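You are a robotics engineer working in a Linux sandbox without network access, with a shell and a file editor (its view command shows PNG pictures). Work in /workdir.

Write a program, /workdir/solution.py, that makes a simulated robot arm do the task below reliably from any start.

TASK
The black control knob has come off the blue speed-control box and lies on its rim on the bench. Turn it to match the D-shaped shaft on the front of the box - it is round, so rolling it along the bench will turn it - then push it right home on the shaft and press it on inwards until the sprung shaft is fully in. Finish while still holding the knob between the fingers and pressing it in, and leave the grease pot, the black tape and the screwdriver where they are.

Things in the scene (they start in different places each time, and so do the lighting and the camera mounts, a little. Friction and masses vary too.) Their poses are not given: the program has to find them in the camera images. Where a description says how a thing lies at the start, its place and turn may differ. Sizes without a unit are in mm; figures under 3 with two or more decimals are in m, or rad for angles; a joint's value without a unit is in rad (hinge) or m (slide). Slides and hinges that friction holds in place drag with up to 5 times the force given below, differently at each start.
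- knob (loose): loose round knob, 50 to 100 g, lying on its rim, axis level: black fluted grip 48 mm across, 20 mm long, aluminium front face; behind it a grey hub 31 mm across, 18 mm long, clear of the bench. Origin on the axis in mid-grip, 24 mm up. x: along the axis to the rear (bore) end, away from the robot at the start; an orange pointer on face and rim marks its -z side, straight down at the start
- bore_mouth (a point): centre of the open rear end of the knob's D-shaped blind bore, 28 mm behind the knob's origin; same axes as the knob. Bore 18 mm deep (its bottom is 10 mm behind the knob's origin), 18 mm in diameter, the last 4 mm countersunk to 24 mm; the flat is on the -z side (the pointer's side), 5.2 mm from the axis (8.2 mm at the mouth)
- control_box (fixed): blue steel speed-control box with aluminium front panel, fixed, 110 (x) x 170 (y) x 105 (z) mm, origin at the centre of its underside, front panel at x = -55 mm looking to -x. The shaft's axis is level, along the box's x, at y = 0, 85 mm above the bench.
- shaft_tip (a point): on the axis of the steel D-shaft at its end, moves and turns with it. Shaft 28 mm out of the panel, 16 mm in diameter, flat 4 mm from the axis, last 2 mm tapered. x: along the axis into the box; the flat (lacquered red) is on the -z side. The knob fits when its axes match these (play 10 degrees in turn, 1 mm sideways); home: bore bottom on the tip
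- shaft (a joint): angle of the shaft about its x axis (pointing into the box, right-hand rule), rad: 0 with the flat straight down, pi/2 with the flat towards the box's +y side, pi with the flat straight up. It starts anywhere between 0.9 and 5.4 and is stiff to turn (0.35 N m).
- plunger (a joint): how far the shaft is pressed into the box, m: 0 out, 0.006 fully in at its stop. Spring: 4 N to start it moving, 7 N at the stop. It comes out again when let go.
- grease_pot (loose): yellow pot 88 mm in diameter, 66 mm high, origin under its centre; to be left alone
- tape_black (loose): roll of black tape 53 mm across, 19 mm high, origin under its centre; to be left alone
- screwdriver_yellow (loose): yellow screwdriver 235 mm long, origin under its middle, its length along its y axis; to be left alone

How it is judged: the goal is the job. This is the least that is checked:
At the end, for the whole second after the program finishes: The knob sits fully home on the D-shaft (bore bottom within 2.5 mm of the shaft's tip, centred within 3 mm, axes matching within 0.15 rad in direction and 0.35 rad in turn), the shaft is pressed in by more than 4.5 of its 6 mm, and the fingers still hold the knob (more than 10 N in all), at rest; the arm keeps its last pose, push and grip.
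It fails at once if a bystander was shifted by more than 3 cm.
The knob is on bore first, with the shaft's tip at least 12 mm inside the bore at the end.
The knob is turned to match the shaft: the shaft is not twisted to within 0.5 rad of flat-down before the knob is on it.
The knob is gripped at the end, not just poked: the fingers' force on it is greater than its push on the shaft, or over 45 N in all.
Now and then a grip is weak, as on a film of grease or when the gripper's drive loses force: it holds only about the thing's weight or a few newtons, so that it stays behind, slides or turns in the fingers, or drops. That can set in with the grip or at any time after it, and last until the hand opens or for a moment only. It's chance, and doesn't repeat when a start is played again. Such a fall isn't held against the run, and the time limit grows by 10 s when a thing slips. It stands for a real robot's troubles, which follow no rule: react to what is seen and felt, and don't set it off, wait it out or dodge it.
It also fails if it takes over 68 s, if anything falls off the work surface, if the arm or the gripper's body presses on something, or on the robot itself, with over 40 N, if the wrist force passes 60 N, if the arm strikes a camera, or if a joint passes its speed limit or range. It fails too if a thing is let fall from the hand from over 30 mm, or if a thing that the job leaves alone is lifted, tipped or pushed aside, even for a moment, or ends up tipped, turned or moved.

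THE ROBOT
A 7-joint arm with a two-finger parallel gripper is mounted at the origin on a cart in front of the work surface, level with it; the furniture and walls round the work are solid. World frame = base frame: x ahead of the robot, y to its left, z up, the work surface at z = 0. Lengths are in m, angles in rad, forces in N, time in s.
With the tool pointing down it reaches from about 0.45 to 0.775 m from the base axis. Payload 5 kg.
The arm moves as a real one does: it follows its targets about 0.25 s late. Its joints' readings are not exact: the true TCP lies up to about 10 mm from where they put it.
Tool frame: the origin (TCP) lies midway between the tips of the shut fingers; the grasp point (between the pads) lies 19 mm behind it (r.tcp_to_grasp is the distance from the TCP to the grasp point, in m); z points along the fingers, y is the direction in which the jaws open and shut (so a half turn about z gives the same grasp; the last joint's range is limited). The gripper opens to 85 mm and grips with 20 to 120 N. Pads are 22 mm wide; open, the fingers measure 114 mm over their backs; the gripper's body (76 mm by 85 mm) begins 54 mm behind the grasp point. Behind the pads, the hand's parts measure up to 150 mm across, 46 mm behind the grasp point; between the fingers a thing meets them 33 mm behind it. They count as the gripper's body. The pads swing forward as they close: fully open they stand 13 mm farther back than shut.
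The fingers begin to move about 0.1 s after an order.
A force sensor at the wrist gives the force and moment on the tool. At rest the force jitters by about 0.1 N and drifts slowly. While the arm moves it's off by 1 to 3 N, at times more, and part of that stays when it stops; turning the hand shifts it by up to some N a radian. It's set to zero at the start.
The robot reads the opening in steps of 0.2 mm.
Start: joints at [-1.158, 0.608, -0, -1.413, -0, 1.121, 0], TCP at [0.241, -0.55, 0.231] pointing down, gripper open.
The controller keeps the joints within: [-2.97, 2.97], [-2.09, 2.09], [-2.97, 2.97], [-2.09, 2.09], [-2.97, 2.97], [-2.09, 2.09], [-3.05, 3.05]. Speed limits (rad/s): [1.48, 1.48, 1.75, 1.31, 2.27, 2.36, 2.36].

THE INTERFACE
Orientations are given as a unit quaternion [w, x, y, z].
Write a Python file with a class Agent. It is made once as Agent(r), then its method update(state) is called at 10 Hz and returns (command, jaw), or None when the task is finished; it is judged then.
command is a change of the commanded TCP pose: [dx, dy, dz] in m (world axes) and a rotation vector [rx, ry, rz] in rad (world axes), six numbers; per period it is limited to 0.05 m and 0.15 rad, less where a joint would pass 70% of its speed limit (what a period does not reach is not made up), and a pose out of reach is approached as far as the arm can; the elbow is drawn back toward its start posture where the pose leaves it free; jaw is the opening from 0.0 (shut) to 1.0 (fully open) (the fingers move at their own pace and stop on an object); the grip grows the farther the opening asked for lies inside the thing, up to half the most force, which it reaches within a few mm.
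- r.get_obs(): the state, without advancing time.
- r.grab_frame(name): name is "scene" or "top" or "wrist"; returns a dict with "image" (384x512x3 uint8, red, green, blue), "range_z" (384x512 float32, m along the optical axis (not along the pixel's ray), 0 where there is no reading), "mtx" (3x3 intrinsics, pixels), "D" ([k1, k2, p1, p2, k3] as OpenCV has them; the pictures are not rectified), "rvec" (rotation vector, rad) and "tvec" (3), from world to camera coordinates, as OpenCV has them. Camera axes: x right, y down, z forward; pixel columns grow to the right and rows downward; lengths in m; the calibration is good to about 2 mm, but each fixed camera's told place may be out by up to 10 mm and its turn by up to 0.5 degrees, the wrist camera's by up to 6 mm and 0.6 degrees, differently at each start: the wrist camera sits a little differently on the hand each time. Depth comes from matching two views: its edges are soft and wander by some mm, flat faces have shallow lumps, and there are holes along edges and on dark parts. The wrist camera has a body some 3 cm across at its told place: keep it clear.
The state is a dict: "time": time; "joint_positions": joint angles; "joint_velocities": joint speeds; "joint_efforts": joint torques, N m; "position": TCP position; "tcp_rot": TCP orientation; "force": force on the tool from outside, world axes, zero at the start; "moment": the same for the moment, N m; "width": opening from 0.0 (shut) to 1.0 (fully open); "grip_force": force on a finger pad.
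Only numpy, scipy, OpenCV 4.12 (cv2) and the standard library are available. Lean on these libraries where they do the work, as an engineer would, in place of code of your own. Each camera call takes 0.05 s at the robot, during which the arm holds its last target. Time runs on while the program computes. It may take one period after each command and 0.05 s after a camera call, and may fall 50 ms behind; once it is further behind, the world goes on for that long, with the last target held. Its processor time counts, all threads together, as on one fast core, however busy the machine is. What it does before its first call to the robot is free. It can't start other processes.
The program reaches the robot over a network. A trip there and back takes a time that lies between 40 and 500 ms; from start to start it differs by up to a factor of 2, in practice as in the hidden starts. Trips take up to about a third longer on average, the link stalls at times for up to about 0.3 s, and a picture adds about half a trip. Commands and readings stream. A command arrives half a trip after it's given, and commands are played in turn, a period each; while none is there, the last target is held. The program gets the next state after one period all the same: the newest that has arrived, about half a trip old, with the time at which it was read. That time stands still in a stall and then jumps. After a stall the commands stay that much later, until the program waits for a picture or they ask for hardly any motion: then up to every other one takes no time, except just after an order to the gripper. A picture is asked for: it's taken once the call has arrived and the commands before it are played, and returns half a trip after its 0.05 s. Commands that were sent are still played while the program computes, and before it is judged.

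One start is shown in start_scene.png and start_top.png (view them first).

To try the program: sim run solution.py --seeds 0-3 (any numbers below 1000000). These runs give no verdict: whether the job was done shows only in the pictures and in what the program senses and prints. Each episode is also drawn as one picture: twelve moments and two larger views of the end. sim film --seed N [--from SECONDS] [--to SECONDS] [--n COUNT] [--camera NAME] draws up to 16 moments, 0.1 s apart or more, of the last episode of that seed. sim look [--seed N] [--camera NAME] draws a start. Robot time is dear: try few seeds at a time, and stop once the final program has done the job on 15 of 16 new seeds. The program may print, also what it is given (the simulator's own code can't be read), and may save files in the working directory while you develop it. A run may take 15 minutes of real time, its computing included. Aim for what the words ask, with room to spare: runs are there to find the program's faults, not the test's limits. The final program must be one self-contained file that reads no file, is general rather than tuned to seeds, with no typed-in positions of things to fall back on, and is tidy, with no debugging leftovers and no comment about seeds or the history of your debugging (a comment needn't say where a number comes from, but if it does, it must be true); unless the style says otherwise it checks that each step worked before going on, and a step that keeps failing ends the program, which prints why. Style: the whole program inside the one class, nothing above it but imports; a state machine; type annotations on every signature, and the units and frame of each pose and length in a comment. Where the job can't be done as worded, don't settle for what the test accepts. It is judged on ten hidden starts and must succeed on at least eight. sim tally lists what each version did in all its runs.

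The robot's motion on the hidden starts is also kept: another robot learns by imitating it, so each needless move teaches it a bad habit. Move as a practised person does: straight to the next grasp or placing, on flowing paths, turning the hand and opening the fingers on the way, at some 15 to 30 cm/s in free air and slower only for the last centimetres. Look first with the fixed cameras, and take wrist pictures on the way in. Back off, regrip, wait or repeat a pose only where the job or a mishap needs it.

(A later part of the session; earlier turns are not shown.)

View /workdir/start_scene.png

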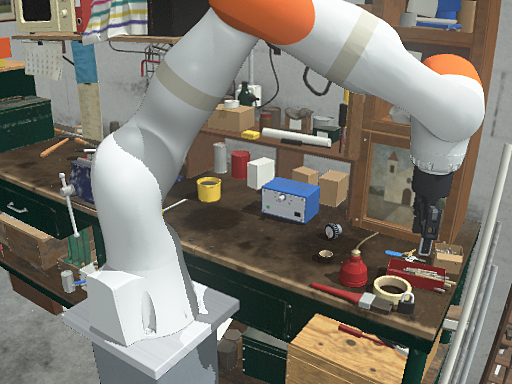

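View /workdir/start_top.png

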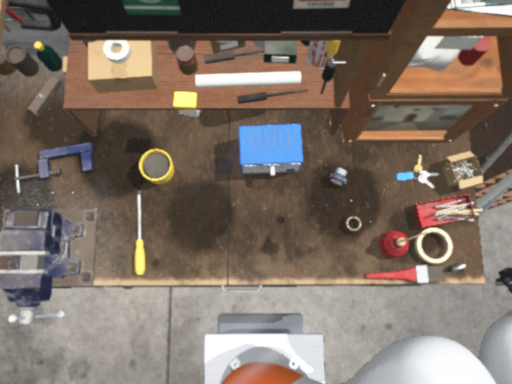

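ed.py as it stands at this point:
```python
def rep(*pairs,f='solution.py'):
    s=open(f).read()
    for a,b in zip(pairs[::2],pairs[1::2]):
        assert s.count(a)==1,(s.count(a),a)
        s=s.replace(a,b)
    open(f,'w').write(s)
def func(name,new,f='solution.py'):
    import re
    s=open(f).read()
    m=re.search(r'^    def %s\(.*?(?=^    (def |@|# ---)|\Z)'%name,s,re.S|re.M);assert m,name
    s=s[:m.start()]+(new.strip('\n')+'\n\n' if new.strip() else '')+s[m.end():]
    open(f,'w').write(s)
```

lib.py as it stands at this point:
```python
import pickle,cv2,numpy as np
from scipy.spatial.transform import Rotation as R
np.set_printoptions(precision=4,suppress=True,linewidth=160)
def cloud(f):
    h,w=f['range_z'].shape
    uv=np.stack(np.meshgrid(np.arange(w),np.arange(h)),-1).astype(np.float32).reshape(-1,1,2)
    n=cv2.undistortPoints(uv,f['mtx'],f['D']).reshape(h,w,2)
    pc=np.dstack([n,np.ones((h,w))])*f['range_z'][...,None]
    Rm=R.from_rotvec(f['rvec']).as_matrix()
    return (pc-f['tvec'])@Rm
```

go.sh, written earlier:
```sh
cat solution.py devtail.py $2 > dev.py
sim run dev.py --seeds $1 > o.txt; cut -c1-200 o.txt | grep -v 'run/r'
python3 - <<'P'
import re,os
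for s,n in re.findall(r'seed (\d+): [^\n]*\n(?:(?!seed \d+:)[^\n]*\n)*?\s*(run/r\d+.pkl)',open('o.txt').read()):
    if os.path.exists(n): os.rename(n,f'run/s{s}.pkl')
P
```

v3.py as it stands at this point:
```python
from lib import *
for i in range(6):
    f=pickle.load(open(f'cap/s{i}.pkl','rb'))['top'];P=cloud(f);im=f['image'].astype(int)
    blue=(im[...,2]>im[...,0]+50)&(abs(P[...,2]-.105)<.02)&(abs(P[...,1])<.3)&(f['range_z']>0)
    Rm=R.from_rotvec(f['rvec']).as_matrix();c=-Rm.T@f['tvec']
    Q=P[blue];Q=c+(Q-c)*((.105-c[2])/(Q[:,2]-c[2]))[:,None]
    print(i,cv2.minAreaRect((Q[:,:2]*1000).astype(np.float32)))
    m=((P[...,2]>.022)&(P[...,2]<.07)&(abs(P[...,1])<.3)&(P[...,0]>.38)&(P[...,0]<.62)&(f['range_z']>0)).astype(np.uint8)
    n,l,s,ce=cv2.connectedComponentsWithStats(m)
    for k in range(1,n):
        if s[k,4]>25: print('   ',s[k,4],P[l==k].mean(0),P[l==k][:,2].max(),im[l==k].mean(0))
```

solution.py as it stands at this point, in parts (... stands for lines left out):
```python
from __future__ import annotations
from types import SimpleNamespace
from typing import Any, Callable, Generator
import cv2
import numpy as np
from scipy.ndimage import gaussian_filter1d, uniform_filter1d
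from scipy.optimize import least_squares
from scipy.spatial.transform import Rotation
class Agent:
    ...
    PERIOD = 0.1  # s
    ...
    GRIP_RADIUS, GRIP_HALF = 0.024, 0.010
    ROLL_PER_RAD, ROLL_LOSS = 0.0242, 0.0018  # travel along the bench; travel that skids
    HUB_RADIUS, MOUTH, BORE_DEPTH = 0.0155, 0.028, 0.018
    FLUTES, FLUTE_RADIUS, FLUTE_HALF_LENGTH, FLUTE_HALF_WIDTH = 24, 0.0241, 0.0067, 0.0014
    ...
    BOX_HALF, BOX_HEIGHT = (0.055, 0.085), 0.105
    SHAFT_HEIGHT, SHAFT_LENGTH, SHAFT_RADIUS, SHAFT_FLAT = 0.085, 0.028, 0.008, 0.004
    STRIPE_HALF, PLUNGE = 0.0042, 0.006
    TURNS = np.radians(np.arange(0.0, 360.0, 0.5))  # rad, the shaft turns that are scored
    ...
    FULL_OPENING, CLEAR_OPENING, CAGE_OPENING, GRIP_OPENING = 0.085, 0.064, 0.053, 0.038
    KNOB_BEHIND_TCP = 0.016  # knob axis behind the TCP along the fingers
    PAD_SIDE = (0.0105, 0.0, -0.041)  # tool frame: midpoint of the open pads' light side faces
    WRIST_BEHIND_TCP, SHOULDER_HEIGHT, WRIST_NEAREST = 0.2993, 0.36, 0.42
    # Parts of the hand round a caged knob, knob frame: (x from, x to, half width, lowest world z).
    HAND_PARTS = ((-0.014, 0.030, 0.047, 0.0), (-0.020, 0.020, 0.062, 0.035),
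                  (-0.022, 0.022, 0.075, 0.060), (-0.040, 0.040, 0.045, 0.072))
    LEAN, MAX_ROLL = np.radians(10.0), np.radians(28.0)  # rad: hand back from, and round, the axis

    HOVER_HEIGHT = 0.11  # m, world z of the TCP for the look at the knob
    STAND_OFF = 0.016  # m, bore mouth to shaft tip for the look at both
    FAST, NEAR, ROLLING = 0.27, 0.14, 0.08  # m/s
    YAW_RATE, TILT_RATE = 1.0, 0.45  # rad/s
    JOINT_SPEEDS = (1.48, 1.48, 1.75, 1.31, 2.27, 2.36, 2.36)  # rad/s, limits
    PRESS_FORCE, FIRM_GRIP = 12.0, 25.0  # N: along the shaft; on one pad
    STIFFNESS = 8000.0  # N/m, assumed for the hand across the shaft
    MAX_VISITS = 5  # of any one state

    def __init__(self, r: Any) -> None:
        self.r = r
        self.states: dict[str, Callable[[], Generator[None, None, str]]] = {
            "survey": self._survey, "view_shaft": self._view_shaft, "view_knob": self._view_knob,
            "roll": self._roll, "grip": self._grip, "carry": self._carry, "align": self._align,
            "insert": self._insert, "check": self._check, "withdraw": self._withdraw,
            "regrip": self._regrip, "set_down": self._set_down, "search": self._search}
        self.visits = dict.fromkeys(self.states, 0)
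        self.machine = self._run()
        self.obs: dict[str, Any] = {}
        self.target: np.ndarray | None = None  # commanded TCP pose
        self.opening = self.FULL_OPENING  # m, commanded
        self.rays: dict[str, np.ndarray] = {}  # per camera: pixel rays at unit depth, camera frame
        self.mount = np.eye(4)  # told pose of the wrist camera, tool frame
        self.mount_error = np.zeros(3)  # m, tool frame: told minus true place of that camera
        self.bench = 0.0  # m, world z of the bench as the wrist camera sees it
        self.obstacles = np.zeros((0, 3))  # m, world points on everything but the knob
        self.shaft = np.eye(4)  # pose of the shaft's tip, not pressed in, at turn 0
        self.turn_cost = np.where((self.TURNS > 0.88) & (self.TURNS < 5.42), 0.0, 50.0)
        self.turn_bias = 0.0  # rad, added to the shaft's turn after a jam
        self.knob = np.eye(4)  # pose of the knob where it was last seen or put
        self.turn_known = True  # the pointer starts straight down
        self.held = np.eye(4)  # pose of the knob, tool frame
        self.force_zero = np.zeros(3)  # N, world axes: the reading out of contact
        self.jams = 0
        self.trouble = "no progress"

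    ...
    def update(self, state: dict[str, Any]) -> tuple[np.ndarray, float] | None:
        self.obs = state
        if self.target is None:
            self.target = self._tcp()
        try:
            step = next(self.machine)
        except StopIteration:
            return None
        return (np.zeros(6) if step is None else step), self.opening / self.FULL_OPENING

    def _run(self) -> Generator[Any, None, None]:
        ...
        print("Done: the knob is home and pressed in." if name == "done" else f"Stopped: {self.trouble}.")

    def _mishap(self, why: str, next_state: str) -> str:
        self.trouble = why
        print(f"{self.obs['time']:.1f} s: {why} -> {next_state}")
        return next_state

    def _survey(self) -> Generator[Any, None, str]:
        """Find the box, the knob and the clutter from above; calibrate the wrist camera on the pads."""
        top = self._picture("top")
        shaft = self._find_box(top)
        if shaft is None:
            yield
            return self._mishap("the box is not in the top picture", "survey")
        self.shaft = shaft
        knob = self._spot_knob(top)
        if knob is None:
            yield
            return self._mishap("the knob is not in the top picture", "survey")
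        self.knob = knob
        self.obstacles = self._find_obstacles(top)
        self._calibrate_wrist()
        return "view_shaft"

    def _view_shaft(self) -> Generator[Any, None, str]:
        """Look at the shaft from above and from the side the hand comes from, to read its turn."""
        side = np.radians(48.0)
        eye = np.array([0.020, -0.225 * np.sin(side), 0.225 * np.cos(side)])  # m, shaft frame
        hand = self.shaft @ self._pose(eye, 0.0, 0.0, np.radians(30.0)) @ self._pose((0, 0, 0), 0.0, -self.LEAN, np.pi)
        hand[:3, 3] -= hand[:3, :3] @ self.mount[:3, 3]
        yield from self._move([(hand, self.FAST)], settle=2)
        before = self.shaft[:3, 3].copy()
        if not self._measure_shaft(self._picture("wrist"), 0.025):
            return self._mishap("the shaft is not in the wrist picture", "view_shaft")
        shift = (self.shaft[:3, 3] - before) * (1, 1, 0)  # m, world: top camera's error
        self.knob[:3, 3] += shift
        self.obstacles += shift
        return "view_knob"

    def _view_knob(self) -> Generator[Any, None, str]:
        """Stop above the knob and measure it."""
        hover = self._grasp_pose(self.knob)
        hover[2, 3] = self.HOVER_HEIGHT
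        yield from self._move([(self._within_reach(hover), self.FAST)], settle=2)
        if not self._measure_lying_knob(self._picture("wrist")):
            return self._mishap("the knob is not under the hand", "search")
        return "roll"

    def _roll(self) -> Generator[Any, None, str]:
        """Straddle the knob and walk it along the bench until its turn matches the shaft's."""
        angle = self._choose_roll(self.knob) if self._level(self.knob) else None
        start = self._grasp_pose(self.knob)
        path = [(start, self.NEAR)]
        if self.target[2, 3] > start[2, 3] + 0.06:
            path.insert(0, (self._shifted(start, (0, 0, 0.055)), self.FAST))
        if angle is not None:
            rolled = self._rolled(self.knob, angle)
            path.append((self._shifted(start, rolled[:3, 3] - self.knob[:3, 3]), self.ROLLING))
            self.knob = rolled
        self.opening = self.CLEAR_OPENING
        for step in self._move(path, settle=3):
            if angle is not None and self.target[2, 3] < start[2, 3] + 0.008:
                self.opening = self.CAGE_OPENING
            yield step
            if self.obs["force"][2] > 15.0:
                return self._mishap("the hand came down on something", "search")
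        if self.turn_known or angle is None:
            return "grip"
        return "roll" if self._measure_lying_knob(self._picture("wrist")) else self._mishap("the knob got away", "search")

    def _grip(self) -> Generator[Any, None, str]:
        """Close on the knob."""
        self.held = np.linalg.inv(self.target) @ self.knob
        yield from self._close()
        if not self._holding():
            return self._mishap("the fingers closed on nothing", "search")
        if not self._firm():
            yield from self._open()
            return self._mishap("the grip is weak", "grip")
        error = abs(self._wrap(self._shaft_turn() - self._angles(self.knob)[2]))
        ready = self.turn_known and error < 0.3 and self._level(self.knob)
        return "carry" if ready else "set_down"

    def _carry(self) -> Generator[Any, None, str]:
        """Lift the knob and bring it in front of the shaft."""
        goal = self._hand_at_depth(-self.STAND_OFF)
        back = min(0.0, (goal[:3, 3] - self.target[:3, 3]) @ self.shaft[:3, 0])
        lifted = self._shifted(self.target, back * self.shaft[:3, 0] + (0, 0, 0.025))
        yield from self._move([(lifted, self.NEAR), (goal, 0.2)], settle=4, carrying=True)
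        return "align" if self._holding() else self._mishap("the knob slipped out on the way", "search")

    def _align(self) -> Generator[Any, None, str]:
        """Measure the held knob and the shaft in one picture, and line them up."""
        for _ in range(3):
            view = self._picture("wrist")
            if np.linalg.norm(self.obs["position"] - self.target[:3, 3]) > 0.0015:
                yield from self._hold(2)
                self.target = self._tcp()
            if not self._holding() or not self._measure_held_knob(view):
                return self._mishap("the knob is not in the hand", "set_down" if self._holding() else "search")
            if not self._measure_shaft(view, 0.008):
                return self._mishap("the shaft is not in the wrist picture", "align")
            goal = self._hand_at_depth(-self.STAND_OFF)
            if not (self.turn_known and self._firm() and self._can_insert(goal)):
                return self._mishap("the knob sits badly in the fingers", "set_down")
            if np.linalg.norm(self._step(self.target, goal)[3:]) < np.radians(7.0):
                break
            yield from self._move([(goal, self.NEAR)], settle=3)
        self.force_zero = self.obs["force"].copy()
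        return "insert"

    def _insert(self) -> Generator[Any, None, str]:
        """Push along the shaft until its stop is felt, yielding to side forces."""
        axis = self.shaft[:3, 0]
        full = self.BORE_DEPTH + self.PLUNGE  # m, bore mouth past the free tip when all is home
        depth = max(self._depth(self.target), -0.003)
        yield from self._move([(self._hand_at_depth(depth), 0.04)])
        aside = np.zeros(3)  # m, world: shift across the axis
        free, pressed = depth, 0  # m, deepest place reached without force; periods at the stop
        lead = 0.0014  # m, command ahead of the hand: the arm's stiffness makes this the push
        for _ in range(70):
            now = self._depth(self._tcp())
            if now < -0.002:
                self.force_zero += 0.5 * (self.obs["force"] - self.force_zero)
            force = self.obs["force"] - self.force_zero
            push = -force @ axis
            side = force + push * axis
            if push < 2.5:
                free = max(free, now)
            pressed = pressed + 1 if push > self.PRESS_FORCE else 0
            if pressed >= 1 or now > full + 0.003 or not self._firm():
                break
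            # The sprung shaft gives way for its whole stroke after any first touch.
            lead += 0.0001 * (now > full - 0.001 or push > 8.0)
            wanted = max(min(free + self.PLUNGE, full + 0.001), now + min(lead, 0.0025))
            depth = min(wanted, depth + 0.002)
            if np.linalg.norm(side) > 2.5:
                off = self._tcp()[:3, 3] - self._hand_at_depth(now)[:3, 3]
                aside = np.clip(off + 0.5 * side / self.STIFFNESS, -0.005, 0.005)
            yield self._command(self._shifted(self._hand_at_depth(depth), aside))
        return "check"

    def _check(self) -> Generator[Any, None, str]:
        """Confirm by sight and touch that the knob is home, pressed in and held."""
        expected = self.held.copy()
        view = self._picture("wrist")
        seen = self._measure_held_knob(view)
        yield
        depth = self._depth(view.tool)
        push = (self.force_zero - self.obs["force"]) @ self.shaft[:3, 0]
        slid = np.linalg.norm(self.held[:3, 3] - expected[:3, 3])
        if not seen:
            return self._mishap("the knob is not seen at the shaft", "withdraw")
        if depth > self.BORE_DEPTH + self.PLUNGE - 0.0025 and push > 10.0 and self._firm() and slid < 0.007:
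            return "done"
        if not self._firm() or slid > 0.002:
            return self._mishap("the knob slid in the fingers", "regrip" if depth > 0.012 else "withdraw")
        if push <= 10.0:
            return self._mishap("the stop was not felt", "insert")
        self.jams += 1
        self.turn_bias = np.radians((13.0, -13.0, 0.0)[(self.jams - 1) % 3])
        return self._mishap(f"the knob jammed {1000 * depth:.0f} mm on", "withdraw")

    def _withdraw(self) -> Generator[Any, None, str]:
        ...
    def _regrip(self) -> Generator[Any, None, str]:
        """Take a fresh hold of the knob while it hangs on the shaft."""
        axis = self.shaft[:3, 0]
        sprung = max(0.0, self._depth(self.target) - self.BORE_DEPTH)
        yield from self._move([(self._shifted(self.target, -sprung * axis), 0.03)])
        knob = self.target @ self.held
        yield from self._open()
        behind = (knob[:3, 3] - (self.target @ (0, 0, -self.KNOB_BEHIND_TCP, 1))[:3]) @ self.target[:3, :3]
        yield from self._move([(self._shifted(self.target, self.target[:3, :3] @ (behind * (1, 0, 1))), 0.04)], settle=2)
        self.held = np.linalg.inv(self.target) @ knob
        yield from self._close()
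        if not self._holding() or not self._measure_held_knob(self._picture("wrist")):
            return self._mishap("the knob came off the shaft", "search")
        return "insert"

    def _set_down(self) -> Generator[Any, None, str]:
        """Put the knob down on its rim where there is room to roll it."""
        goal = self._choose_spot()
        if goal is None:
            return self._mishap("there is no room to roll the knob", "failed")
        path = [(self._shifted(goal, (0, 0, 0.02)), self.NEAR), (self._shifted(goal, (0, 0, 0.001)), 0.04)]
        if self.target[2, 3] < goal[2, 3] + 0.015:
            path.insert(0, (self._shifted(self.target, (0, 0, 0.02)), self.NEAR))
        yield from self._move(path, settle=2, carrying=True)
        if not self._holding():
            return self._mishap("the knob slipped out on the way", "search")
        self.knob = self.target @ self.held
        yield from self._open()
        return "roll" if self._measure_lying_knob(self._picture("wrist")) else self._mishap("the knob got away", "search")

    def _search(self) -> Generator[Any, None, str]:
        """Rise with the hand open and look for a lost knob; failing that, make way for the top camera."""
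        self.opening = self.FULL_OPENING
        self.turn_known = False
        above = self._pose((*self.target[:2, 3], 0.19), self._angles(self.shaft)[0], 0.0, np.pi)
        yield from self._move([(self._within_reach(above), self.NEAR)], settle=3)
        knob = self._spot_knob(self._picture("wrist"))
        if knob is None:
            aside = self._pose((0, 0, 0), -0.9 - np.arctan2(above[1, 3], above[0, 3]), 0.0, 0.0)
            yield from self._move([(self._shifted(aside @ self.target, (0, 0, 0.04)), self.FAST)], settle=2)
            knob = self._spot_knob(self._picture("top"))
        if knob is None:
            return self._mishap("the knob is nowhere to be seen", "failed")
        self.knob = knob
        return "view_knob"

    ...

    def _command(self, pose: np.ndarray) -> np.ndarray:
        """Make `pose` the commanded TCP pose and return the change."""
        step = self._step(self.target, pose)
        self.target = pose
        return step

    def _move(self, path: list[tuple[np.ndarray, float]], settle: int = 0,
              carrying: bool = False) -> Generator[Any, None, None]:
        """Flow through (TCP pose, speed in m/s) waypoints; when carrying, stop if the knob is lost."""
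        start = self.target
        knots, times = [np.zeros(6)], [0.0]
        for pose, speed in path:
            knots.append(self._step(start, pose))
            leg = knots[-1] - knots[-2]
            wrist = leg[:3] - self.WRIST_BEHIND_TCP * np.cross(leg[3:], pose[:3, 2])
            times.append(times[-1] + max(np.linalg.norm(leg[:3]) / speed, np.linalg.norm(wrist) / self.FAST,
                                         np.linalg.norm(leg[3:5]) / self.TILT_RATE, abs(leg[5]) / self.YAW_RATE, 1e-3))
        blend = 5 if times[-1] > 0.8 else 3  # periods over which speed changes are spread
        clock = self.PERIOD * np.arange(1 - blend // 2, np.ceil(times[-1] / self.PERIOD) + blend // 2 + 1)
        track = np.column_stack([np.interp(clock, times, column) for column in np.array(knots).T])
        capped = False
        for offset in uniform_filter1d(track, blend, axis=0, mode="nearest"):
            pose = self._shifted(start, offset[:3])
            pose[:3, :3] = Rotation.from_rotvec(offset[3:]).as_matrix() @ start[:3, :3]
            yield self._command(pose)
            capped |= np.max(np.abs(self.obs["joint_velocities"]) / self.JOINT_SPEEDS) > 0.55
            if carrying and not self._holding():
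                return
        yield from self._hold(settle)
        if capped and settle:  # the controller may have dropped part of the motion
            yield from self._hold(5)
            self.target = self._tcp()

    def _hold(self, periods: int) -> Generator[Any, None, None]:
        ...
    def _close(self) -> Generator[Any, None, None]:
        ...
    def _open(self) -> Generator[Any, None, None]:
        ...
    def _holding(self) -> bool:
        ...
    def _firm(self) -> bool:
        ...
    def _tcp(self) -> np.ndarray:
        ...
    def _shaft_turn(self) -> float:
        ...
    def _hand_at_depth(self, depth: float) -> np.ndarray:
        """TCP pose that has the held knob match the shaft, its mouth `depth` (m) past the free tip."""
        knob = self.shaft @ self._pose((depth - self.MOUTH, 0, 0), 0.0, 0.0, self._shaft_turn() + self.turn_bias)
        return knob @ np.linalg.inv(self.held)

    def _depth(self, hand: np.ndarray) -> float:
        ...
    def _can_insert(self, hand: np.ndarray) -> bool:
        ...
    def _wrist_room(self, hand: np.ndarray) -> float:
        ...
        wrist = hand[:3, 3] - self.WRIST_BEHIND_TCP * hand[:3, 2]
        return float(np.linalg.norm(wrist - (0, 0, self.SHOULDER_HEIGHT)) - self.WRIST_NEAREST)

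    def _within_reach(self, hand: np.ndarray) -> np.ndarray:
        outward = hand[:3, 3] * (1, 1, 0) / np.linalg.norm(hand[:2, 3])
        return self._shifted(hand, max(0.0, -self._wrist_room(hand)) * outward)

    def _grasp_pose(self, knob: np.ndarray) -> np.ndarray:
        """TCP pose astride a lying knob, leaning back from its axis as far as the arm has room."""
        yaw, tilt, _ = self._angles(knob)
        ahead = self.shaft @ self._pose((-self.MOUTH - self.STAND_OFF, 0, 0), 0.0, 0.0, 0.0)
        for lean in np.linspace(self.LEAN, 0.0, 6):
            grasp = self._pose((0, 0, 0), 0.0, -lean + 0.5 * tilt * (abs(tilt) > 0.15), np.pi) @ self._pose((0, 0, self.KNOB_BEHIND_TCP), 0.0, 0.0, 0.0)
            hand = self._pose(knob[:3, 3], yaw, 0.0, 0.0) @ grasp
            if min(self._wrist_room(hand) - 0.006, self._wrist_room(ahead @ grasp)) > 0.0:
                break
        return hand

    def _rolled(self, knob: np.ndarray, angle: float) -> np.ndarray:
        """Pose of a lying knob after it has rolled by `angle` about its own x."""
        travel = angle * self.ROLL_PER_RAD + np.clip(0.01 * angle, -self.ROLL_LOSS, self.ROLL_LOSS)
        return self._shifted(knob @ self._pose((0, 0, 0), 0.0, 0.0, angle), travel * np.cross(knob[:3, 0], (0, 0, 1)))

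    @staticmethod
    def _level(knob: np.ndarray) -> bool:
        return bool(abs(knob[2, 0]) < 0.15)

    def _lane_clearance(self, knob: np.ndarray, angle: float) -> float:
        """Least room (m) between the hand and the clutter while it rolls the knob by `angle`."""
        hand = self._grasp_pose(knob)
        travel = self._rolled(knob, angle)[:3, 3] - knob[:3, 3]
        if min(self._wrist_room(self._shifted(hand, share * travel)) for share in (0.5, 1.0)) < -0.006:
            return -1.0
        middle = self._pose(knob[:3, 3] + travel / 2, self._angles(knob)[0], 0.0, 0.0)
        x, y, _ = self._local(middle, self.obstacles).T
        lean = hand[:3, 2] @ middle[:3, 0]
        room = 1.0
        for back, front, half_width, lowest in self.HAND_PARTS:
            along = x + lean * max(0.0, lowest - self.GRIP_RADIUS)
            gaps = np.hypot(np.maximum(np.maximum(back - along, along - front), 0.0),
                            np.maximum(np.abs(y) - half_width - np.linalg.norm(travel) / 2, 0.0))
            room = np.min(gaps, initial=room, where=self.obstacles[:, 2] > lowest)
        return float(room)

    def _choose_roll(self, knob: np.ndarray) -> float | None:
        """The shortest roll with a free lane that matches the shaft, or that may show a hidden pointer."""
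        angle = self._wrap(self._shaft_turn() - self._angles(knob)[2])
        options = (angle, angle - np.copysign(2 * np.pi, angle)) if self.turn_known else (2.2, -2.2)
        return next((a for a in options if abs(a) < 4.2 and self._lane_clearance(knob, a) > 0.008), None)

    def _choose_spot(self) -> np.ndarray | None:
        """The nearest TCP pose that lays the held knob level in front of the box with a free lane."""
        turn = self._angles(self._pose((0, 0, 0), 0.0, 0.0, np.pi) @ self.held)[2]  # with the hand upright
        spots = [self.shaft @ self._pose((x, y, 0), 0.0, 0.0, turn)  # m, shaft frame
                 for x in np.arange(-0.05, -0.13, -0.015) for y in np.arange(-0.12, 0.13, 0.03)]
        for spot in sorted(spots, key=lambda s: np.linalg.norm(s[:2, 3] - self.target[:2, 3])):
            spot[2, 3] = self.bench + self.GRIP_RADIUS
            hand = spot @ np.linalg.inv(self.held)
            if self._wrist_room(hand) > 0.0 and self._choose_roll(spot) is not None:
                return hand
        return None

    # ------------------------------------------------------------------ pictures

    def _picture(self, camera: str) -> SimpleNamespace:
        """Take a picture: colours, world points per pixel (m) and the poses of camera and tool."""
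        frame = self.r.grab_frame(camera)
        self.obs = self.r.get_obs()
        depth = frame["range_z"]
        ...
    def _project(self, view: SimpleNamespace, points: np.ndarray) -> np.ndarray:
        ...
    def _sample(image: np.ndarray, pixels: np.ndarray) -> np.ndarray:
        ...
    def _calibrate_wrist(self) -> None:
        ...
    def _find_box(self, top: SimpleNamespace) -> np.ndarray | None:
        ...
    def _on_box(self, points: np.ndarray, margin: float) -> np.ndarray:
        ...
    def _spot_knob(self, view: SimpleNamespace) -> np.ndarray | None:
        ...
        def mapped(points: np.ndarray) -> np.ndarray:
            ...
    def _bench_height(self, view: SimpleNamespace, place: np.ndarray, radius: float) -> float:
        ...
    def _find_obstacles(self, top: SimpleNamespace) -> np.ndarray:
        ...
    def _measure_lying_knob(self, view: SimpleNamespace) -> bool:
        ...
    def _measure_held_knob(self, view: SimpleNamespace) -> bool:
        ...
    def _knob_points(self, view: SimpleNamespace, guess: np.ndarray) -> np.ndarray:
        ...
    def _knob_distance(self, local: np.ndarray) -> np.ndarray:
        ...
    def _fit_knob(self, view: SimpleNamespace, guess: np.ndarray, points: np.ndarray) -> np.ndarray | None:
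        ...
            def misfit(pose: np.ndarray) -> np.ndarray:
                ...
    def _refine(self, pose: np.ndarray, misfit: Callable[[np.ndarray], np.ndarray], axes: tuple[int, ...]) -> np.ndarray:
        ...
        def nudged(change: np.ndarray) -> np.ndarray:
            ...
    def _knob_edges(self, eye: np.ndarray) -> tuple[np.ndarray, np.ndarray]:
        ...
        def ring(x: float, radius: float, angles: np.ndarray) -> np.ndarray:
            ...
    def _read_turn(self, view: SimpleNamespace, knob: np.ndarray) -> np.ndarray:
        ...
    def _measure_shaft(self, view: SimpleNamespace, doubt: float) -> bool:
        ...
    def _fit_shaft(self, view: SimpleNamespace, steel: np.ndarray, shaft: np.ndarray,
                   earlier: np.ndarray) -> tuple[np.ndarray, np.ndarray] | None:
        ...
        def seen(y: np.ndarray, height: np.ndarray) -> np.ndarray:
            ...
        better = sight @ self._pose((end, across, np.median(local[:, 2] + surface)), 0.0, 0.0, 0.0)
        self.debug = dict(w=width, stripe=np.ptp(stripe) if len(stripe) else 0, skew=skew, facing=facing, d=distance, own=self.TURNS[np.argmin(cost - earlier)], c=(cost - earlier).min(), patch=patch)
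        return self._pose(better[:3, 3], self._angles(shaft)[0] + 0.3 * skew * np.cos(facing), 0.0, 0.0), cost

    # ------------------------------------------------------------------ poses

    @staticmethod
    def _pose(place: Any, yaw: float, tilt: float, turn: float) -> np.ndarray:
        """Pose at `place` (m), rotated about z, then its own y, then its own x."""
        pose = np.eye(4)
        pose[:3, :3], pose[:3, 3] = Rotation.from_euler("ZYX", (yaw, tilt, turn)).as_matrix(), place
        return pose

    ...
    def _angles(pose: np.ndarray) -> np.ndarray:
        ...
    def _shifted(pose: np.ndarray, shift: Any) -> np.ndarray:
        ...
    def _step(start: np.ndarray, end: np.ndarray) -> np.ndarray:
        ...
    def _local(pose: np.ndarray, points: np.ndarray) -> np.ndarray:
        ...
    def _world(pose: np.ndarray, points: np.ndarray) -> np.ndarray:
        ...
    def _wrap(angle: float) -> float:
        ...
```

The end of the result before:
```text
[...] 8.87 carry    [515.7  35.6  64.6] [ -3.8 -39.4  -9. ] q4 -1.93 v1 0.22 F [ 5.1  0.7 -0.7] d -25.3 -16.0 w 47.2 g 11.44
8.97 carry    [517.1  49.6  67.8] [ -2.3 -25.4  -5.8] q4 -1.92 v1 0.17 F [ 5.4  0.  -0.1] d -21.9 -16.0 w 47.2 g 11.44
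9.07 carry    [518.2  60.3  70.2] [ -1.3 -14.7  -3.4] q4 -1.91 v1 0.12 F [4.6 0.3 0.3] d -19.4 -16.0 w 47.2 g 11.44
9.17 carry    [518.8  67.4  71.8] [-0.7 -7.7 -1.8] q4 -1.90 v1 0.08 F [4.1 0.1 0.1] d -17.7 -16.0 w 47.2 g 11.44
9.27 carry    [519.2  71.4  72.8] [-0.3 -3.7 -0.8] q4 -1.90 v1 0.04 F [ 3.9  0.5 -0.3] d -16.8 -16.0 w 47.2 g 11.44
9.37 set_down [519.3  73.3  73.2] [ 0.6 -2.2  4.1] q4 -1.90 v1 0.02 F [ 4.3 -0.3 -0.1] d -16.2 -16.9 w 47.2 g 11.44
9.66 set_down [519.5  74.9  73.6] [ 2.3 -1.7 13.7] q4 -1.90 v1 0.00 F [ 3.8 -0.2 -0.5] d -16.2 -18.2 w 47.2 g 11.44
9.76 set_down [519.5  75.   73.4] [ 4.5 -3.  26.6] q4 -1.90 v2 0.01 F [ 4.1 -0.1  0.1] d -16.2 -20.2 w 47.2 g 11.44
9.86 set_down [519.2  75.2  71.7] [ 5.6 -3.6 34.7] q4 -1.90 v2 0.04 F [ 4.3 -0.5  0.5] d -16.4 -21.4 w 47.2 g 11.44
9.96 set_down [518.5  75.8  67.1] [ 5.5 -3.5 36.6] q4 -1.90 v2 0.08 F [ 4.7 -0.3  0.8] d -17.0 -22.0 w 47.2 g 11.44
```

```bash
cd /workdir; python3 - <<'E'
from ed import *
rep("side = np.radians(48.0)","side = np.radians(50.0)",
"lead = 0.0014  #","lead = 0.002  #","now + min(lead, 0.0025))","now + min(lead, 0.003))",
"lead += 0.0001 * (now > full - 0.001 or push > 8.0)","lead += 0.0001 * (push > 9.0)")
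func('_carry','''
    def _carry(self) -> Generator[Any, None, str]:
        """Lift the knob and bring it in front of the shaft."""
        goal = self._hand_at_depth(-self.STAND_OFF)
        way = goal[:3, 3] - self.target[:3, 3]
        lifted = self._shifted(self.target, min(0.0, way @ self.shaft[:3, 0]) * self.shaft[:3, 0] + (0, 0, min(0.025, way[2])))
        for step in self._move([(lifted, self.NEAR), (goal, 0.2)], settle=4):
            yield step
            if not self._firm():
                break
        else:
            return "align"
        if self._holding():
            yield from self._hold(3)
            if self._measure_held_knob(self._picture("wrist")):
                return self._mishap("the grip went weak", "set_down")
        return self._mishap("the knob slipped out on the way", "search")
''')
rep('''    def _move(self, path: list[tuple[np.ndarray, float]], settle: int = 0,
              carrying: bool = False) -> Generator[Any, None, None]:
        """Flow through (TCP pose, speed in m/s) waypoints; when carrying, stop if the knob is lost."""''',
'''    def _move(self, path: list[tuple[np.ndarray, float]], settle: int = 0) -> Generator[Any, None, None]:
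        """Flow through (TCP pose, speed in m/s) waypoints, then allow `settle` periods for the arm's lag."""''',
'''            if carrying and not self._holding():
                return
''','',"yield from self._move(path, settle=2, carrying=True)","yield from self._move(path, settle=3)")
E
cat > f_drop.py <<'E'
_A=Agent
class Agent(_A):
    fired=0
    def update(s,st):
        out=super().update(st)
        if s.cur=='carry' and s.fired<4 and (s.fired or st['position'][2]>DROPZ):
            s.fired+=1;return out[0],.6
        if s.cur=='view_knob' and s.fired or s.cur=='roll' and s.fired: 
            s.n=getattr(s,'n',0)+(s.cur=='roll')
            if s.n and STOP: _pk.dump((s.frames,s.log),open(s.name,'wb'));return None
        return out
DROPZ=.062;STOP=True
E
bash go.sh 10-12 f_drop.py
```

```text
seed 10: ran (15.18 s)
  peaks (forces smoothed over 0.04 s; joint_speed as a share of its limit): {'wrist_N': 9.48, 'joint_speed': 0.35}
  printed:
      3.4 shaft True [590.2 -49.8  91.6] yaw -9.8 turn 161.1 own 161.5 c 0.3 w 14.09 st 2.45 face 231
      5.7 lying True [ 414.9 -149.3   30.2] [ 8.8 -0.8 -0.4] True bench 6.7
      7.9 roll -> grip F [ 0.5 -1.8  0.3] grip 0 w 53.1 
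      8.3 grip -> carry F [-0.5  0.9  6.2] grip 60 w 46.0 
     10.7 held False [  0.   0. -16.] [ -9.8  -0.  161.1] prior 161.1 True mouth [-16.4  -0.8  -0.2]
    10.7 s: the knob slipped out on the way -> search
     10.7 carry -> search F [ 0.5 -1.3 -0. ] grip 0 w 38.1 
     13.8 lying True [542.2 -34.7  31.3] [ -8.9  -1.  118.5] True bench 8.0
seed 11: stopped at 9.82 s: the force at the wrist passed 60 N (9.82 s)
  peaks (forces smoothed over 0.04 s; joint_speed as a share of its limit): {'wrist_N': 64.78, 'joint_speed': 0.51}
  printed:
      3.2 shaft True [550.4  13.8  88.1] yaw -13.5 turn 295.7 own 295.5 c 1.9 w 14.78 st 3.90 face 230
      5.4 lying True [465.9  45.7  29.3] [-7.2 -1.4 -0.3] True bench 6.0
      7.4 roll -> grip F [ 0.8  0.3 -0. ] grip 0 w 53.1 
      7.7 grip -> carry F [-2.  -1.2 11.4] grip 60 w 46.0 
      8.9 carry -> align F [ 1.  -0.3 -0.2] grip 61 w 46.0 
      9.1 held False [  0.  -0. -16.] [-13.4  -0.  -64.3] prior -64.3 True mouth [-16.7   0.6  -0.5]
    9.1 s: the knob is not in the hand -> set_down
seed 12: ran (14.37 s)
  peaks (forces smoothed over 0.04 s; joint_speed as a share of its limit): {'wrist_N': 36.08, 'joint_speed': 0.37}
  printed:
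      3.8 shaft True [556.5  98.5  91. ] yaw -9.4 turn 283.6 own 283.5 c 1.6 w 15.50 st 5.60 face 231
      5.8 lying True [ 429.2 -140.2   29.4] [-8.9 -1.5  0.2] True bench 5.8
      7.5 roll -> grip F [ 0.6 -0.9  0.3] grip 0 w 53.1 
      7.8 grip -> carry F [-1.9 -1.8 14.8] grip 59 w 46.0 
     10.1 held False [  0.  -0. -16.] [ -9.4  -0.  -76.4] prior -76.4 True mouth [-16.3  -1.4  -0.2]
    10.1 s: the knob slipped out on the way -> search
     10.1 carry -> search F [ 0.4 -0.5 -0.2] grip 0 w 38.1 
     13.0 lying True [511.9 117.3  30.3] [ -10.2   -1.5 -127.7] True bench 6.5
seed 10 drawn, picture: /workdir/pics/film_37_10.png
seed 11 drawn, picture: /workdir/pics/film_37_11.png
seed 12 drawn, picture: /workdir/pics/film_37_12.png
3 run
```

```bash
cd /workdir; sim film --seed 11 --from 8.6 --to 9.8 --n 8 --camera wrist
```

```text
picture: /workdir/pics/part_0_11.png
```

View /workdir/pics/part_0_11.png

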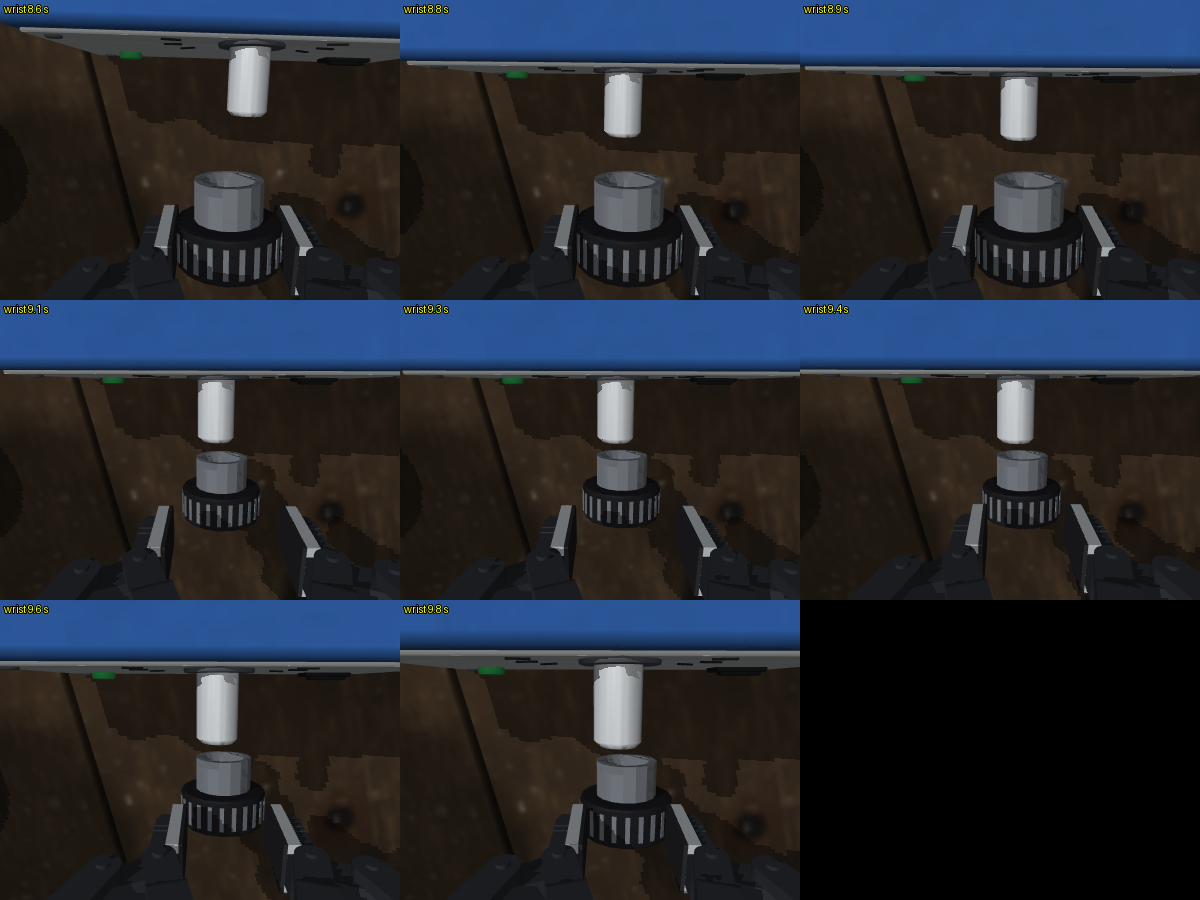

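```bash
cd /workdir; python3 - <<'E'
from ed import *
func('_view_shaft','''
    def _view_shaft(self) -> Generator[Any, None, str]:
        """Look at the shaft from above and from the side the hand comes from, to read its turn."""
        side = np.radians(50.0)
        eye = (0.020, -0.24 * np.sin(side), 0.24 * np.cos(side))  # m, shaft frame
        hand = self.shaft @ self._pose(eye, turn=np.radians(30.0)) @ self._pose(tilt=-self.LEAN, turn=np.pi)
        yield from self._move([(hand @ self._pose(-self.mount[:3, 3]), self.FAST)], settle=2)
        before = self.shaft[:3, 3].copy()
        if not self._measure_shaft(self._picture("wrist"), 0.025):
            return self._mishap("the shaft is not in the wrist picture", "view_shaft")
        shift = self.shaft[:3, 3] - before  # m, world: from the top camera's picture to the wrist camera's
        self.knob[:3, 3] += shift
        self.bench += shift[2]
        self.obstacles[:, :2] += shift[:2]
        return "view_knob"
''')
func('_view_knob','''
    def _view_knob(self) -> Generator[Any, None, str]:
        """Stop with the hand open above the knob and measure it."""
        self.opening = self.FULL_OPENING
        hover = self._grasp_pose(self.knob)
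        hover[2, 3] = self.bench + self.HOVER_HEIGHT
        path = [(self._within_reach(hover), self.FAST)]
        rise = hover[2, 3] - self.target[2, 3]
        if rise > 0.035:
            path.insert(0, (self._shifted(self.target, (0, 0, rise - 0.01)), self.NEAR))
        yield from self._move(path, settle=2)
        view = self._picture("wrist")
        if not self._measure_lying_knob(view):
            knob = self._spot_knob(view)
            if knob is None:
                return self._mishap("the knob is not under the hand", "search")
            self.knob, self.turn_known = knob, False
            return self._mishap("the knob is not where it was expected", "view_knob")
        if abs(self.knob[2, 0]) > 0.6:
            return self._mishap("the knob stands on end, where it cannot be rolled", "failed")
        if self._clearance(self._grasp_pose(self.knob), self.knob, 0.0) < -0.006:
            return self._mishap("the hand has no room to get at the knob", "failed")
        return "roll"
''')
rep('''"the hand came down on something", "search")''','''"the hand came down on something", "view_knob")''',
'''        return "roll" if self._measure_lying_knob(self._picture("wrist")) else self._mishap("the knob got away", "search")

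    def _grip''','''        return "roll" if self._measure_lying_knob(self._picture("wrist")) else self._lost("the knob got away")

    def _grip''',
'''self._mishap("the fingers closed on nothing", "search")''','''self._lost("the fingers closed on nothing")''',
'''            return self._mishap("the grip is weak", "grip")''','''            return self._mishap("the grip is weak", "grip")''',
'''        if self._holding():
            yield from self._hold(3)
            if self._measure_held_knob(self._picture("wrist")):
                return self._mishap("the grip went weak", "set_down")
        return self._mishap("the knob slipped out on the way", "search")
''','''        weak_at = self._tcp()
        if self._holding():
            yield from self._hold(3)
            if self._measure_held_knob(self._picture("wrist")):
                return self._mishap("the grip went weak", "set_down")
        return self._lost("the knob slipped out on the way", weak_at)
''',
'''            if not self._holding() or not self._measure_held_knob(view):
                return self._mishap("the knob is not in the hand", "set_down" if self._holding() else "search")
''','''            if not self._measure_held_knob(view):
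                yield from self._hold(3)
                return self._mishap("the knob is not seen", "align") if self._firm() else self._lost("the knob fell")
''',
'''self._mishap("the knob came off the shaft", "search")''','''self._lost("the knob came off the shaft")''',
'''    def _survey(self)''','''    def _lost(self, why: str, hand: np.ndarray | None = None) -> str:
        """Expect the knob below where the TCP (now, or at pose `hand`) lost it."""
        place = ((self._tcp() if hand is None else hand) @ (0, 0, -self.KNOB_BEHIND_TCP, 1))[:2]  # m, world x, y
        if np.linalg.norm(place - self.knob[:2, 3]) > 0.012:
            self.knob = self._pose((*place, self.bench + self.GRIP_RADIUS), self._angles(self.target)[0])
            self.turn_known = False
        return self._mishap(why, "view_knob")

    def _survey(self)''',
'''            if pressed >= 1 or now > full + 0.003 or not self._firm():
                break
''','''            if push > self.PRESS_FORCE or now > full + 0.003 or not self._holding():
                break
            if not self._firm() and not 0.003 < now < self.BORE_DEPTH - 0.001:  # in between, a weak grip will do
                break
''',
'''            pressed = pressed + 1 if push > self.PRESS_FORCE else 0
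''','',
"free, pressed = depth, 0  # m, deepest place reached without force; periods at the stop","free = depth  # m, deepest place reached without force",
'''        if not seen:
            return self._mishap("the knob is not seen at the shaft", "withdraw")
        if depth > self.BORE_DEPTH + self.PLUNGE - 0.0025 and push > 10.0 and self._firm() and slid < 0.007:
            return "done"
''','''        if abs(depth - self.BORE_DEPTH - self.PLUNGE) < 0.002 and push > 10.0 and self._firm() and slid < 0.007:
            return "done"
        if not seen:
            return self._mishap("the knob is not seen at the shaft", "withdraw")
''',
"HOVER_HEIGHT = 0.11  # m, world z of the TCP for the look at the knob","HOVER_HEIGHT = 0.12  # m, TCP above the bench for the look at the knob",
"MAX_VISITS = 5","MAX_VISITS = 6",
"            self.target = self._tcp()\n        try:","            self.target = self.home = self._tcp()\n        try:",
"        self.opening = self.FULL_OPENING  # m, commanded\n","        self.home = np.eye(4)  # TCP pose at the start, out of the top camera's way\n        self.opening = self.FULL_OPENING  # m, commanded\n",
"def _pose(place: Any, yaw: float, tilt: float, turn: float)","def _pose(place: Any = (0, 0, 0), yaw: float = 0.0, tilt: float = 0.0, turn: float = 0.0)",
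"self._lane_clearance(knob, a) > 0.008","self._clearance(hand, knob, a) > 0.008",
"        options = (angle,","        hand = self._grasp_pose(knob)\n        options = (angle,",
)
func('_set_down','''
    def _set_down(self) -> Generator[Any, None, str]:
        """Put the knob down on its rim where there is room to roll it."""
        self.turn_bias = 0.0
        goal = self._choose_spot()
        if goal is None:
            return self._mishap("there is no room to roll the knob", "failed")
        path = [(self._shifted(goal, (0, 0, 0.02)), self.NEAR), (self._shifted(goal, (0, 0, 0.0015)), 0.05)]
        if self.target[2, 3] < goal[2, 3] + 0.015:
            path.insert(0, (self._shifted(self.target, (0, 0, 0.02)), self.NEAR))
        for step in self._move(path, settle=3):
            yield step
            if not self._holding():
                return self._lost("the knob slipped out on the way")
        self.knob = self.target @ self.held
        yield from self._open()
        return "roll" if self._measure_lying_knob(self._picture("wrist")) else self._lost("the knob got away")
''')
func('_search','''
    def _search(self) -> Generator[Any, None, str]:
        """Make way for the top camera and look for a lost knob on the whole bench."""
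        yield from self._move([(self._shifted(self.target, (0, 0, 0.04)), self.FAST), (self.home, self.FAST)])
        knob = self._spot_knob(self._picture("top"))
        if knob is None:
            return self._mishap("the knob is nowhere to be seen", "failed")
        self.knob, self.turn_known = knob, False
        return "view_knob"
''')
func('_grasp_pose','''
    def _grasp_pose(self, knob: np.ndarray) -> np.ndarray:
        """TCP pose astride a lying knob, leaning back as the arm allows, and farther to clear the box."""
        yaw, tilt, _ = self._angles(knob)
        lying = self._pose(knob[:3, 3], yaw)
        reach_in = self._pose((0, 0, self.KNOB_BEHIND_TCP))
        if not self._level(knob):  # tipped onto its hub: lean forwards now, to right it by leaning back
            return lying @ self._pose(tilt=0.25 * tilt, turn=np.pi) @ reach_in
        ahead = self.shaft @ self._pose((-self.MOUTH - self.STAND_OFF, 0, 0))
        grasps = [self._pose(tilt=-share * self.LEAN, turn=np.pi) @ reach_in for share in (1, 0.75, 0.5, 0.25, 0, 1.5, 2, 2.5)]
        hands = [lying @ grasp for grasp in grasps
                 if min(self._wrist_room(lying @ grasp) - 0.006, self._wrist_room(ahead @ grasp)) > 0.0]
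        if not hands:
            return lying @ self._pose(turn=np.pi) @ reach_in
        if self._clearance(hands[0], knob, 0.0) > 0.004:
            return hands[0]
        return max(hands, key=lambda hand: min(self._clearance(hand, knob, 0.0), 0.004))
''')
func('_lane_clearance','''
    def _clearance(self, hand: np.ndarray, knob: np.ndarray, angle: float) -> float:
        """Least room (m) between the clutter and the hand while it rolls the knob by `angle` from TCP pose `hand`."""
        travel = self._rolled(knob, angle)[:3, 3] - knob[:3, 3]
        if angle and min(self._wrist_room(self._shifted(hand, share * travel)) for share in (0.5, 1.0)) < -0.006:
            return -1.0
        middle = self._pose(knob[:3, 3] + travel / 2, self._angles(knob)[0])
        near = self.obstacles[np.abs(self.obstacles[:, :2] - middle[:2, 3]).max(axis=1) < 0.16]
        x, y, _ = self._local(middle, near).T
        lean = hand[:3, 2] @ middle[:3, 0]
        room = 1.0
        for back, front, half_width, lowest in self.HAND_PARTS:
            along = x + lean * max(0.0, lowest - self.GRIP_RADIUS)
            gaps = np.maximum.reduce([back - along, along - front, np.abs(y) - half_width - np.linalg.norm(travel) / 2])
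            room = np.min(gaps, initial=room, where=near[:, 2] > lowest)
        return float(room)
''')
func('_choose_spot','''
    def _choose_spot(self) -> np.ndarray | None:
        """The nearest TCP pose that lays the held knob on its rim in front of the box, with a free lane."""
        turn = self._angles(self._pose(turn=np.pi) @ self.held)[2]  # with the hand upright
        spots = [self.shaft @ self._pose((x, y, 0), turn=turn)  # m, shaft frame
                 for x in np.arange(-0.05, -0.15, -0.015) for y in np.arange(-0.18, 0.19, 0.03)]
        for spot in sorted(spots, key=lambda pose: np.linalg.norm(pose[:2, 3] - self.target[:2, 3])):
            spot[2, 3] = self.bench + self.GRIP_RADIUS
            for droop in (0.0, 0.12):  # rad; from this little the knob rocks back onto its rim
                hand = spot @ self._pose(turn=-turn) @ self._pose(tilt=droop, turn=turn) @ np.linalg.inv(self.held)
                if self._wrist_room(hand) > 0.0 and self._choose_roll(spot) is not None:
                    return hand
        return None
''')
import re
s=open('solution.py').read()
s=s.replace(", 0.0, 0.0, 0.0)",")").replace("self._pose((0, 0, 0), 0.0, 0.0, ","self._pose(turn=").replace(", 0.0, 0.0, self._shaft_turn()",", turn=self._shaft_turn()")
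s=re.sub(r'(\]\)|\]), 0\.0, 0\.0\)',r'\1)',s)
open('solution.py','w').write(s)
E
grep -n "0.0, 0.0" solution.py
python3 - <<'E'
from lib import *
for i in (0,1,2):
  d=pickle.load(open(f'cap/s{i}.pkl','rb'))
  for n in('scene','top','wrist'):
    f=d[n];P=cloud(f)[f['range_z']>0];Q=P[(abs(P[:,0]-.39)<.05)&(abs(P[:,1]+.35)<.06)&(P[:,2]<.2)]
    print(n,np.percentile(Q[:,2],[90,99,99.8]))
E
cat > f_drop.py <<'E'
_A=Agent
class Agent(_A):
    fired=0
    def update(s,st):
        out=super().update(st)
        if s.cur in('carry','align') and s.fired<3 and (s.fired or st['position'][2]>.062):
            s.fired+=1;return out[0],.6
        return out
E
cat > f_weak.py <<'E'
_A=Agent
class Agent(_A):
    fired=0
    def update(s,st):
        out=super().update(st)
        if s.fired==0 and s.cur=='insert' and s._depth(s._tcp())>.008: s.fired=1
        if s.fired==1:
            if s.opening>.06: s.fired=2
            elif out is not None: return out[0],.0475/.085
        return out
E
bash go.sh 11 f_drop.py; bash go.sh 13-14 f_weak.py
```

```text
42:    HAND_PARTS = ((-0.014, 0.030, 0.047, 0.0), (-0.020, 0.020, 0.062, 0.035),
43:                  (-0.022, 0.022, 0.075, 0.060), (-0.040, 0.040, 0.045, 0.072))
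723:        facing, ahead = np.arctan2(eye[1], -eye[2]), np.array([1.0, 0.0, 0.0])
734:            parts += [(ring(x, self.FLUTE_RADIUS, border), ring(0.0, side, flutes + np.pi / 2)) for x in (-0.005, 0.0, 0.005)]
833:        return self._pose(better[:3, 3], self._angles(shaft)[0] + 0.3 * skew * np.cos(facing), 0.0, 0.0), cost
scene [0.0419 0.0755 0.084 ]
top [0.0682 0.0933 0.0972]
wrist [0.0712 0.0965 0.0985]
scene [0.0467 0.0771 0.0848]
top [0.0515 0.0791 0.0838]
wrist [0.0666 0.0906 0.0952]
scene [0.0404 0.0682 0.0757]
top [0.0631 0.0942 0.1   ]
wrist [0.0711 0.0966 0.0994]
seed 11: ran (23.43 s)
  peaks (forces smoothed over 0.04 s; joint_speed as a share of its limit): {'wrist_N': 24.45, 'joint_speed': 0.5}
  printed:
      3.1 shaft True [550.2  13.6  87.9] yaw -13.4 turn 295.9 own 296.0 c 1.9 w 14.86 st 3.90 face 231
      5.3 lying True [466.   45.5  29.5] [-7.  -1.4 -0.4] True bench 6.1
      7.3 roll -> grip F [1.  0.7 0.4] grip 0 w 53.1 
      7.6 grip -> carry F [-1.7 -1.1  9.8] grip 60 w 46.0 
      8.8 carry -> align F [0.7 0.4 0.1] grip 61 w 46.0 
      9.0 held False [  0.   0. -16.] [-13.3  -0.  -64.1] prior -64.1 True mouth [-16.7   0.6  -0.5]
    9.3 s: the knob fell -> view_knob
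     10.4 lying True [505.2  23.   29.8] [-13.6  -1.3   2.8] False bench 6.4
     12.6 lying True [493.7 -28.5  29. ] [-12.4  -1.  136. ] False bench 5.8
     12.6 roll -> roll F [ 0.8  0.2 -0.1] grip 0 w 53.1 
     14.2 lying True [482.  -82.1  29. ] [ -12.5   -1.  -169.9] True bench 5.9
     14.2 roll -> roll F [0.5 0.4 0.1] grip 0 w 53.1 
     15.3 roll -> grip F [0.3 0.5 0.2] grip 0 w 53.1 
     15.6 grip -> carry F [-1.4  2.9  9.5] grip 60 w 46.0 
     17.4 carry -> align F [ 0.6  0.6 -0.3] grip 61 w 46.0 
     17.6 held True [  0.2   0.4 -15.3] [-13.3   0.1 -59.9] prior -64.1 True mouth [-15.7  -1.2  -0.9]
     17.6 shaft True [551.7  19.6  91.3] yaw -13.7 turn 296.3 own 297.0 c 0.0 w 15.11 st 0.00 face 178
     21.7 insert -> check F [-13.6   4.9   6. ] grip 62 w 46.0 depth 24.5
     21.9 held True [  0.1   0.4 -15.3] [-13.5  -0.5 -63.8] prior -63.8 True mouth [24.6 -0.1 -0. ]
    Done: the knob is home and pressed in.
seed 11 drawn, picture: /workdir/pics/film_38_11.png
1 run
seed 13: ran (32.42 s, 0.21 s of it while the program computed)
  peaks (forces smoothed over 0.04 s; joint_speed as a share of its limit): {'wrist_N': 10.36, 'joint_speed': 0.69}
  printed:
      3.6 shaft True [587.3  76.4  90. ] yaw -6.1 turn 287.5 own 287.5 c 2.7 w 15.52 st 5.00 face 230
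      6.4 lying True [453.1 170.5  29.6] [-8.8 -1.5 -0. ] True bench 5.6
      8.2 roll -> grip F [ 0.2 -1.3 -0.4] grip 0 w 53.1 
      8.6 grip -> carry F [-1.4 -4.   6.5] grip 60 w 46.0 
      9.8 held True [ -2.4   0.  -13.5] [ -8.2   1.2 -69.9] prior -72.5 True mouth [-90.3  81.8 -30.3]
    9.8 s: the grip went weak -> set_down
      9.8 carry -> set_down F [ 0.3 -1.5 -0.7] grip 62 w 45.8 
     11.7 lying True [486.5 177.8  30.1] [ -6.1  -1.6 -70. ] True bench 6.6
     12.3 roll -> grip F [ 0.4 -1.6 -0.5] grip 0 w 53.1 
     12.7 grip -> carry F [-0.6 -2.8  5.3] grip 60 w 46.0 
     14.1 carry -> align F [ 0.1 -1.6 -0.6] grip 61 w 46.0 
     14.5 held True [ -0.1   0.2 -15.5] [ -6.1   0.  -72.3] prior -72.5 True mouth [-16.6   0.7  -0.7]
     14.5 shaft True [587.2  81.5  93.1] yaw -6.9 turn 287.7 own 63.5 c 0.0 w 14.56 st 0.00 face 176
    14.5 s: the knob sits badly in the fingers -> set_down
     16.4 lying True [536.6  87.8  30.5] [ -6.9  -1.7 -71.7] True bench 7.0
     17.0 roll -> grip F [ 0.5 -1.4  0.1] grip 0 w 53.1 
     17.4 grip -> carry F [-1.2  0.6  4.8] grip 60 w 46.0 
     18.4 carry -> align F [ 0.3 -0.8 -0.7] grip 61 w 46.0 
     18.7 held True [ -0.1   0.  -15.4] [ -7.   -0.1 -71.7] prior -72.4 True mouth [-16.2   0.1  -2.3]
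     18.7 shaft True [587.2  81.8  93. ] yaw -7.1 turn 287.6 own 287.5 c 0.0 w 14.66 st 0.00 face 174
     21.4 insert -> check F [-4.3  0.9  0.7] grip 6 w 47.4 depth 18.1
     21.8 held True [ -0.2   0.1 -15.7] [ -7.   -0.4 -72.7] prior -72.4 True mouth [19.7  0.1  0.4]
    21.9 s: the knob slid in the fingers -> regrip
    23.7 s: the knob came off the shaft -> view_knob
     25.1 lying False [577.2  83.1  31. ] [-6.9  0.   0. ] False bench 6.2
    25.1 s: the knob is not where it was expected -> view_knob
     26.9 lying False [579.2  69.   24. ] [-53.6   0.    0. ] False bench 5.0
    26.9 s: the knob is not where it was expected -> view_knob
     28.3 lying False [584.5  72.4  24. ] [-91.   0.   0.] False bench 4.9
    28.3 s: the knob is not where it was expected -> view_knob
     29.5 lying False [583.   72.3  24. ] [-69.3   0.    0. ] False bench 5.1
    29.5 s: the knob is not where it was expected -> view_knob
     31.0 lying False [586.8  72.   24. ] [-113.4    0.     0. ] False bench 5.1
    31.0 s: the knob is not where it was expected -> view_knob
    Stopped: 'view_knob' keeps failing (the knob is not where it was expected).
seed 14: ran (25.62 s)
  peaks (forces smoothed over 0.04 s; joint_speed as a share of its limit): {'wrist_N': 9.27, 'joint_speed': 0.45}
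  printed:
      3.3 shaft True [585.1 -46.8  90.8] yaw 11.2 turn 173.6 own 173.5 c 0.6 w 15.23 st 4.30 face 228
      5.7 lying True [525.  124.8  29.9] [31.4 -1.9 -0.6] True bench 5.6
      8.1 roll -> grip F [0.6 0.9 0. ] grip 0 w 53.1 
      8.5 grip -> carry F [ 0.2 -1.2  2.3] grip 61 w 46.0 
      9.5 held True [  0.1  -0.1 -16. ] [ 30.5  -1.3 177. ] prior 173.7 True mouth [-26.6 252.4 -41.5]
    9.5 s: the grip went weak -> set_down
      9.5 carry -> set_down F [ 0.7  0.6 -0.7] grip 11 w 47.4 
     11.7 lying True [500.5 120.1  30.1] [ 11.2  -1.7 177.5] True bench 6.4
     12.3 roll -> grip F [ 0.3  0.4 -0.1] grip 0 w 53.1 
     12.6 grip -> carry F [-1.7 -1.1 15.2] grip 60 w 46.0 
     14.6 carry -> align F [ 0.5 -0.3 -0.9] grip 61 w 46.0 
     14.9 held True [ -0.1  -0.1 -15.4] [ 11.1   0.3 173.1] prior 173.6 True mouth [-16.    0.6  -0.9]
     14.9 shaft True [586.  -44.1  93. ] yaw 10.5 turn 172.4 own 171.5 c 1.2 w 16.11 st 9.15 face 175
     17.5 insert -> check F [-2.2 -0.5  0.5] grip 6 w 47.4 depth 18.3
     17.8 held True [ -0.1  -0.1 -15.7] [ 10.6  -0.5 172.2] prior 172.4 True mouth [19.7  0.   0.4]
    17.9 s: the knob slid in the fingers -> regrip
     19.8 held False [  0.   -0.1 -16. ] [ 10.6  -0.5 172.2] prior 172.2 True mouth [17.8  0.1  1.1]
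    19.8 s: the knob came off the shaft -> view_knob
     21.1 lying False [576.  -45.9  30.4] [10.6  0.   0. ] False bench 5.9
    21.1 s: the knob is not under the hand -> search
    24.3 s: the knob is nowhere to be seen -> failed
    Stopped: the knob is nowhere to be seen.
seed 13 drawn, picture: /workdir/pics/film_40_13.png
seed 14 drawn, picture: /workdir/pics/film_40_14.png
2 run
```

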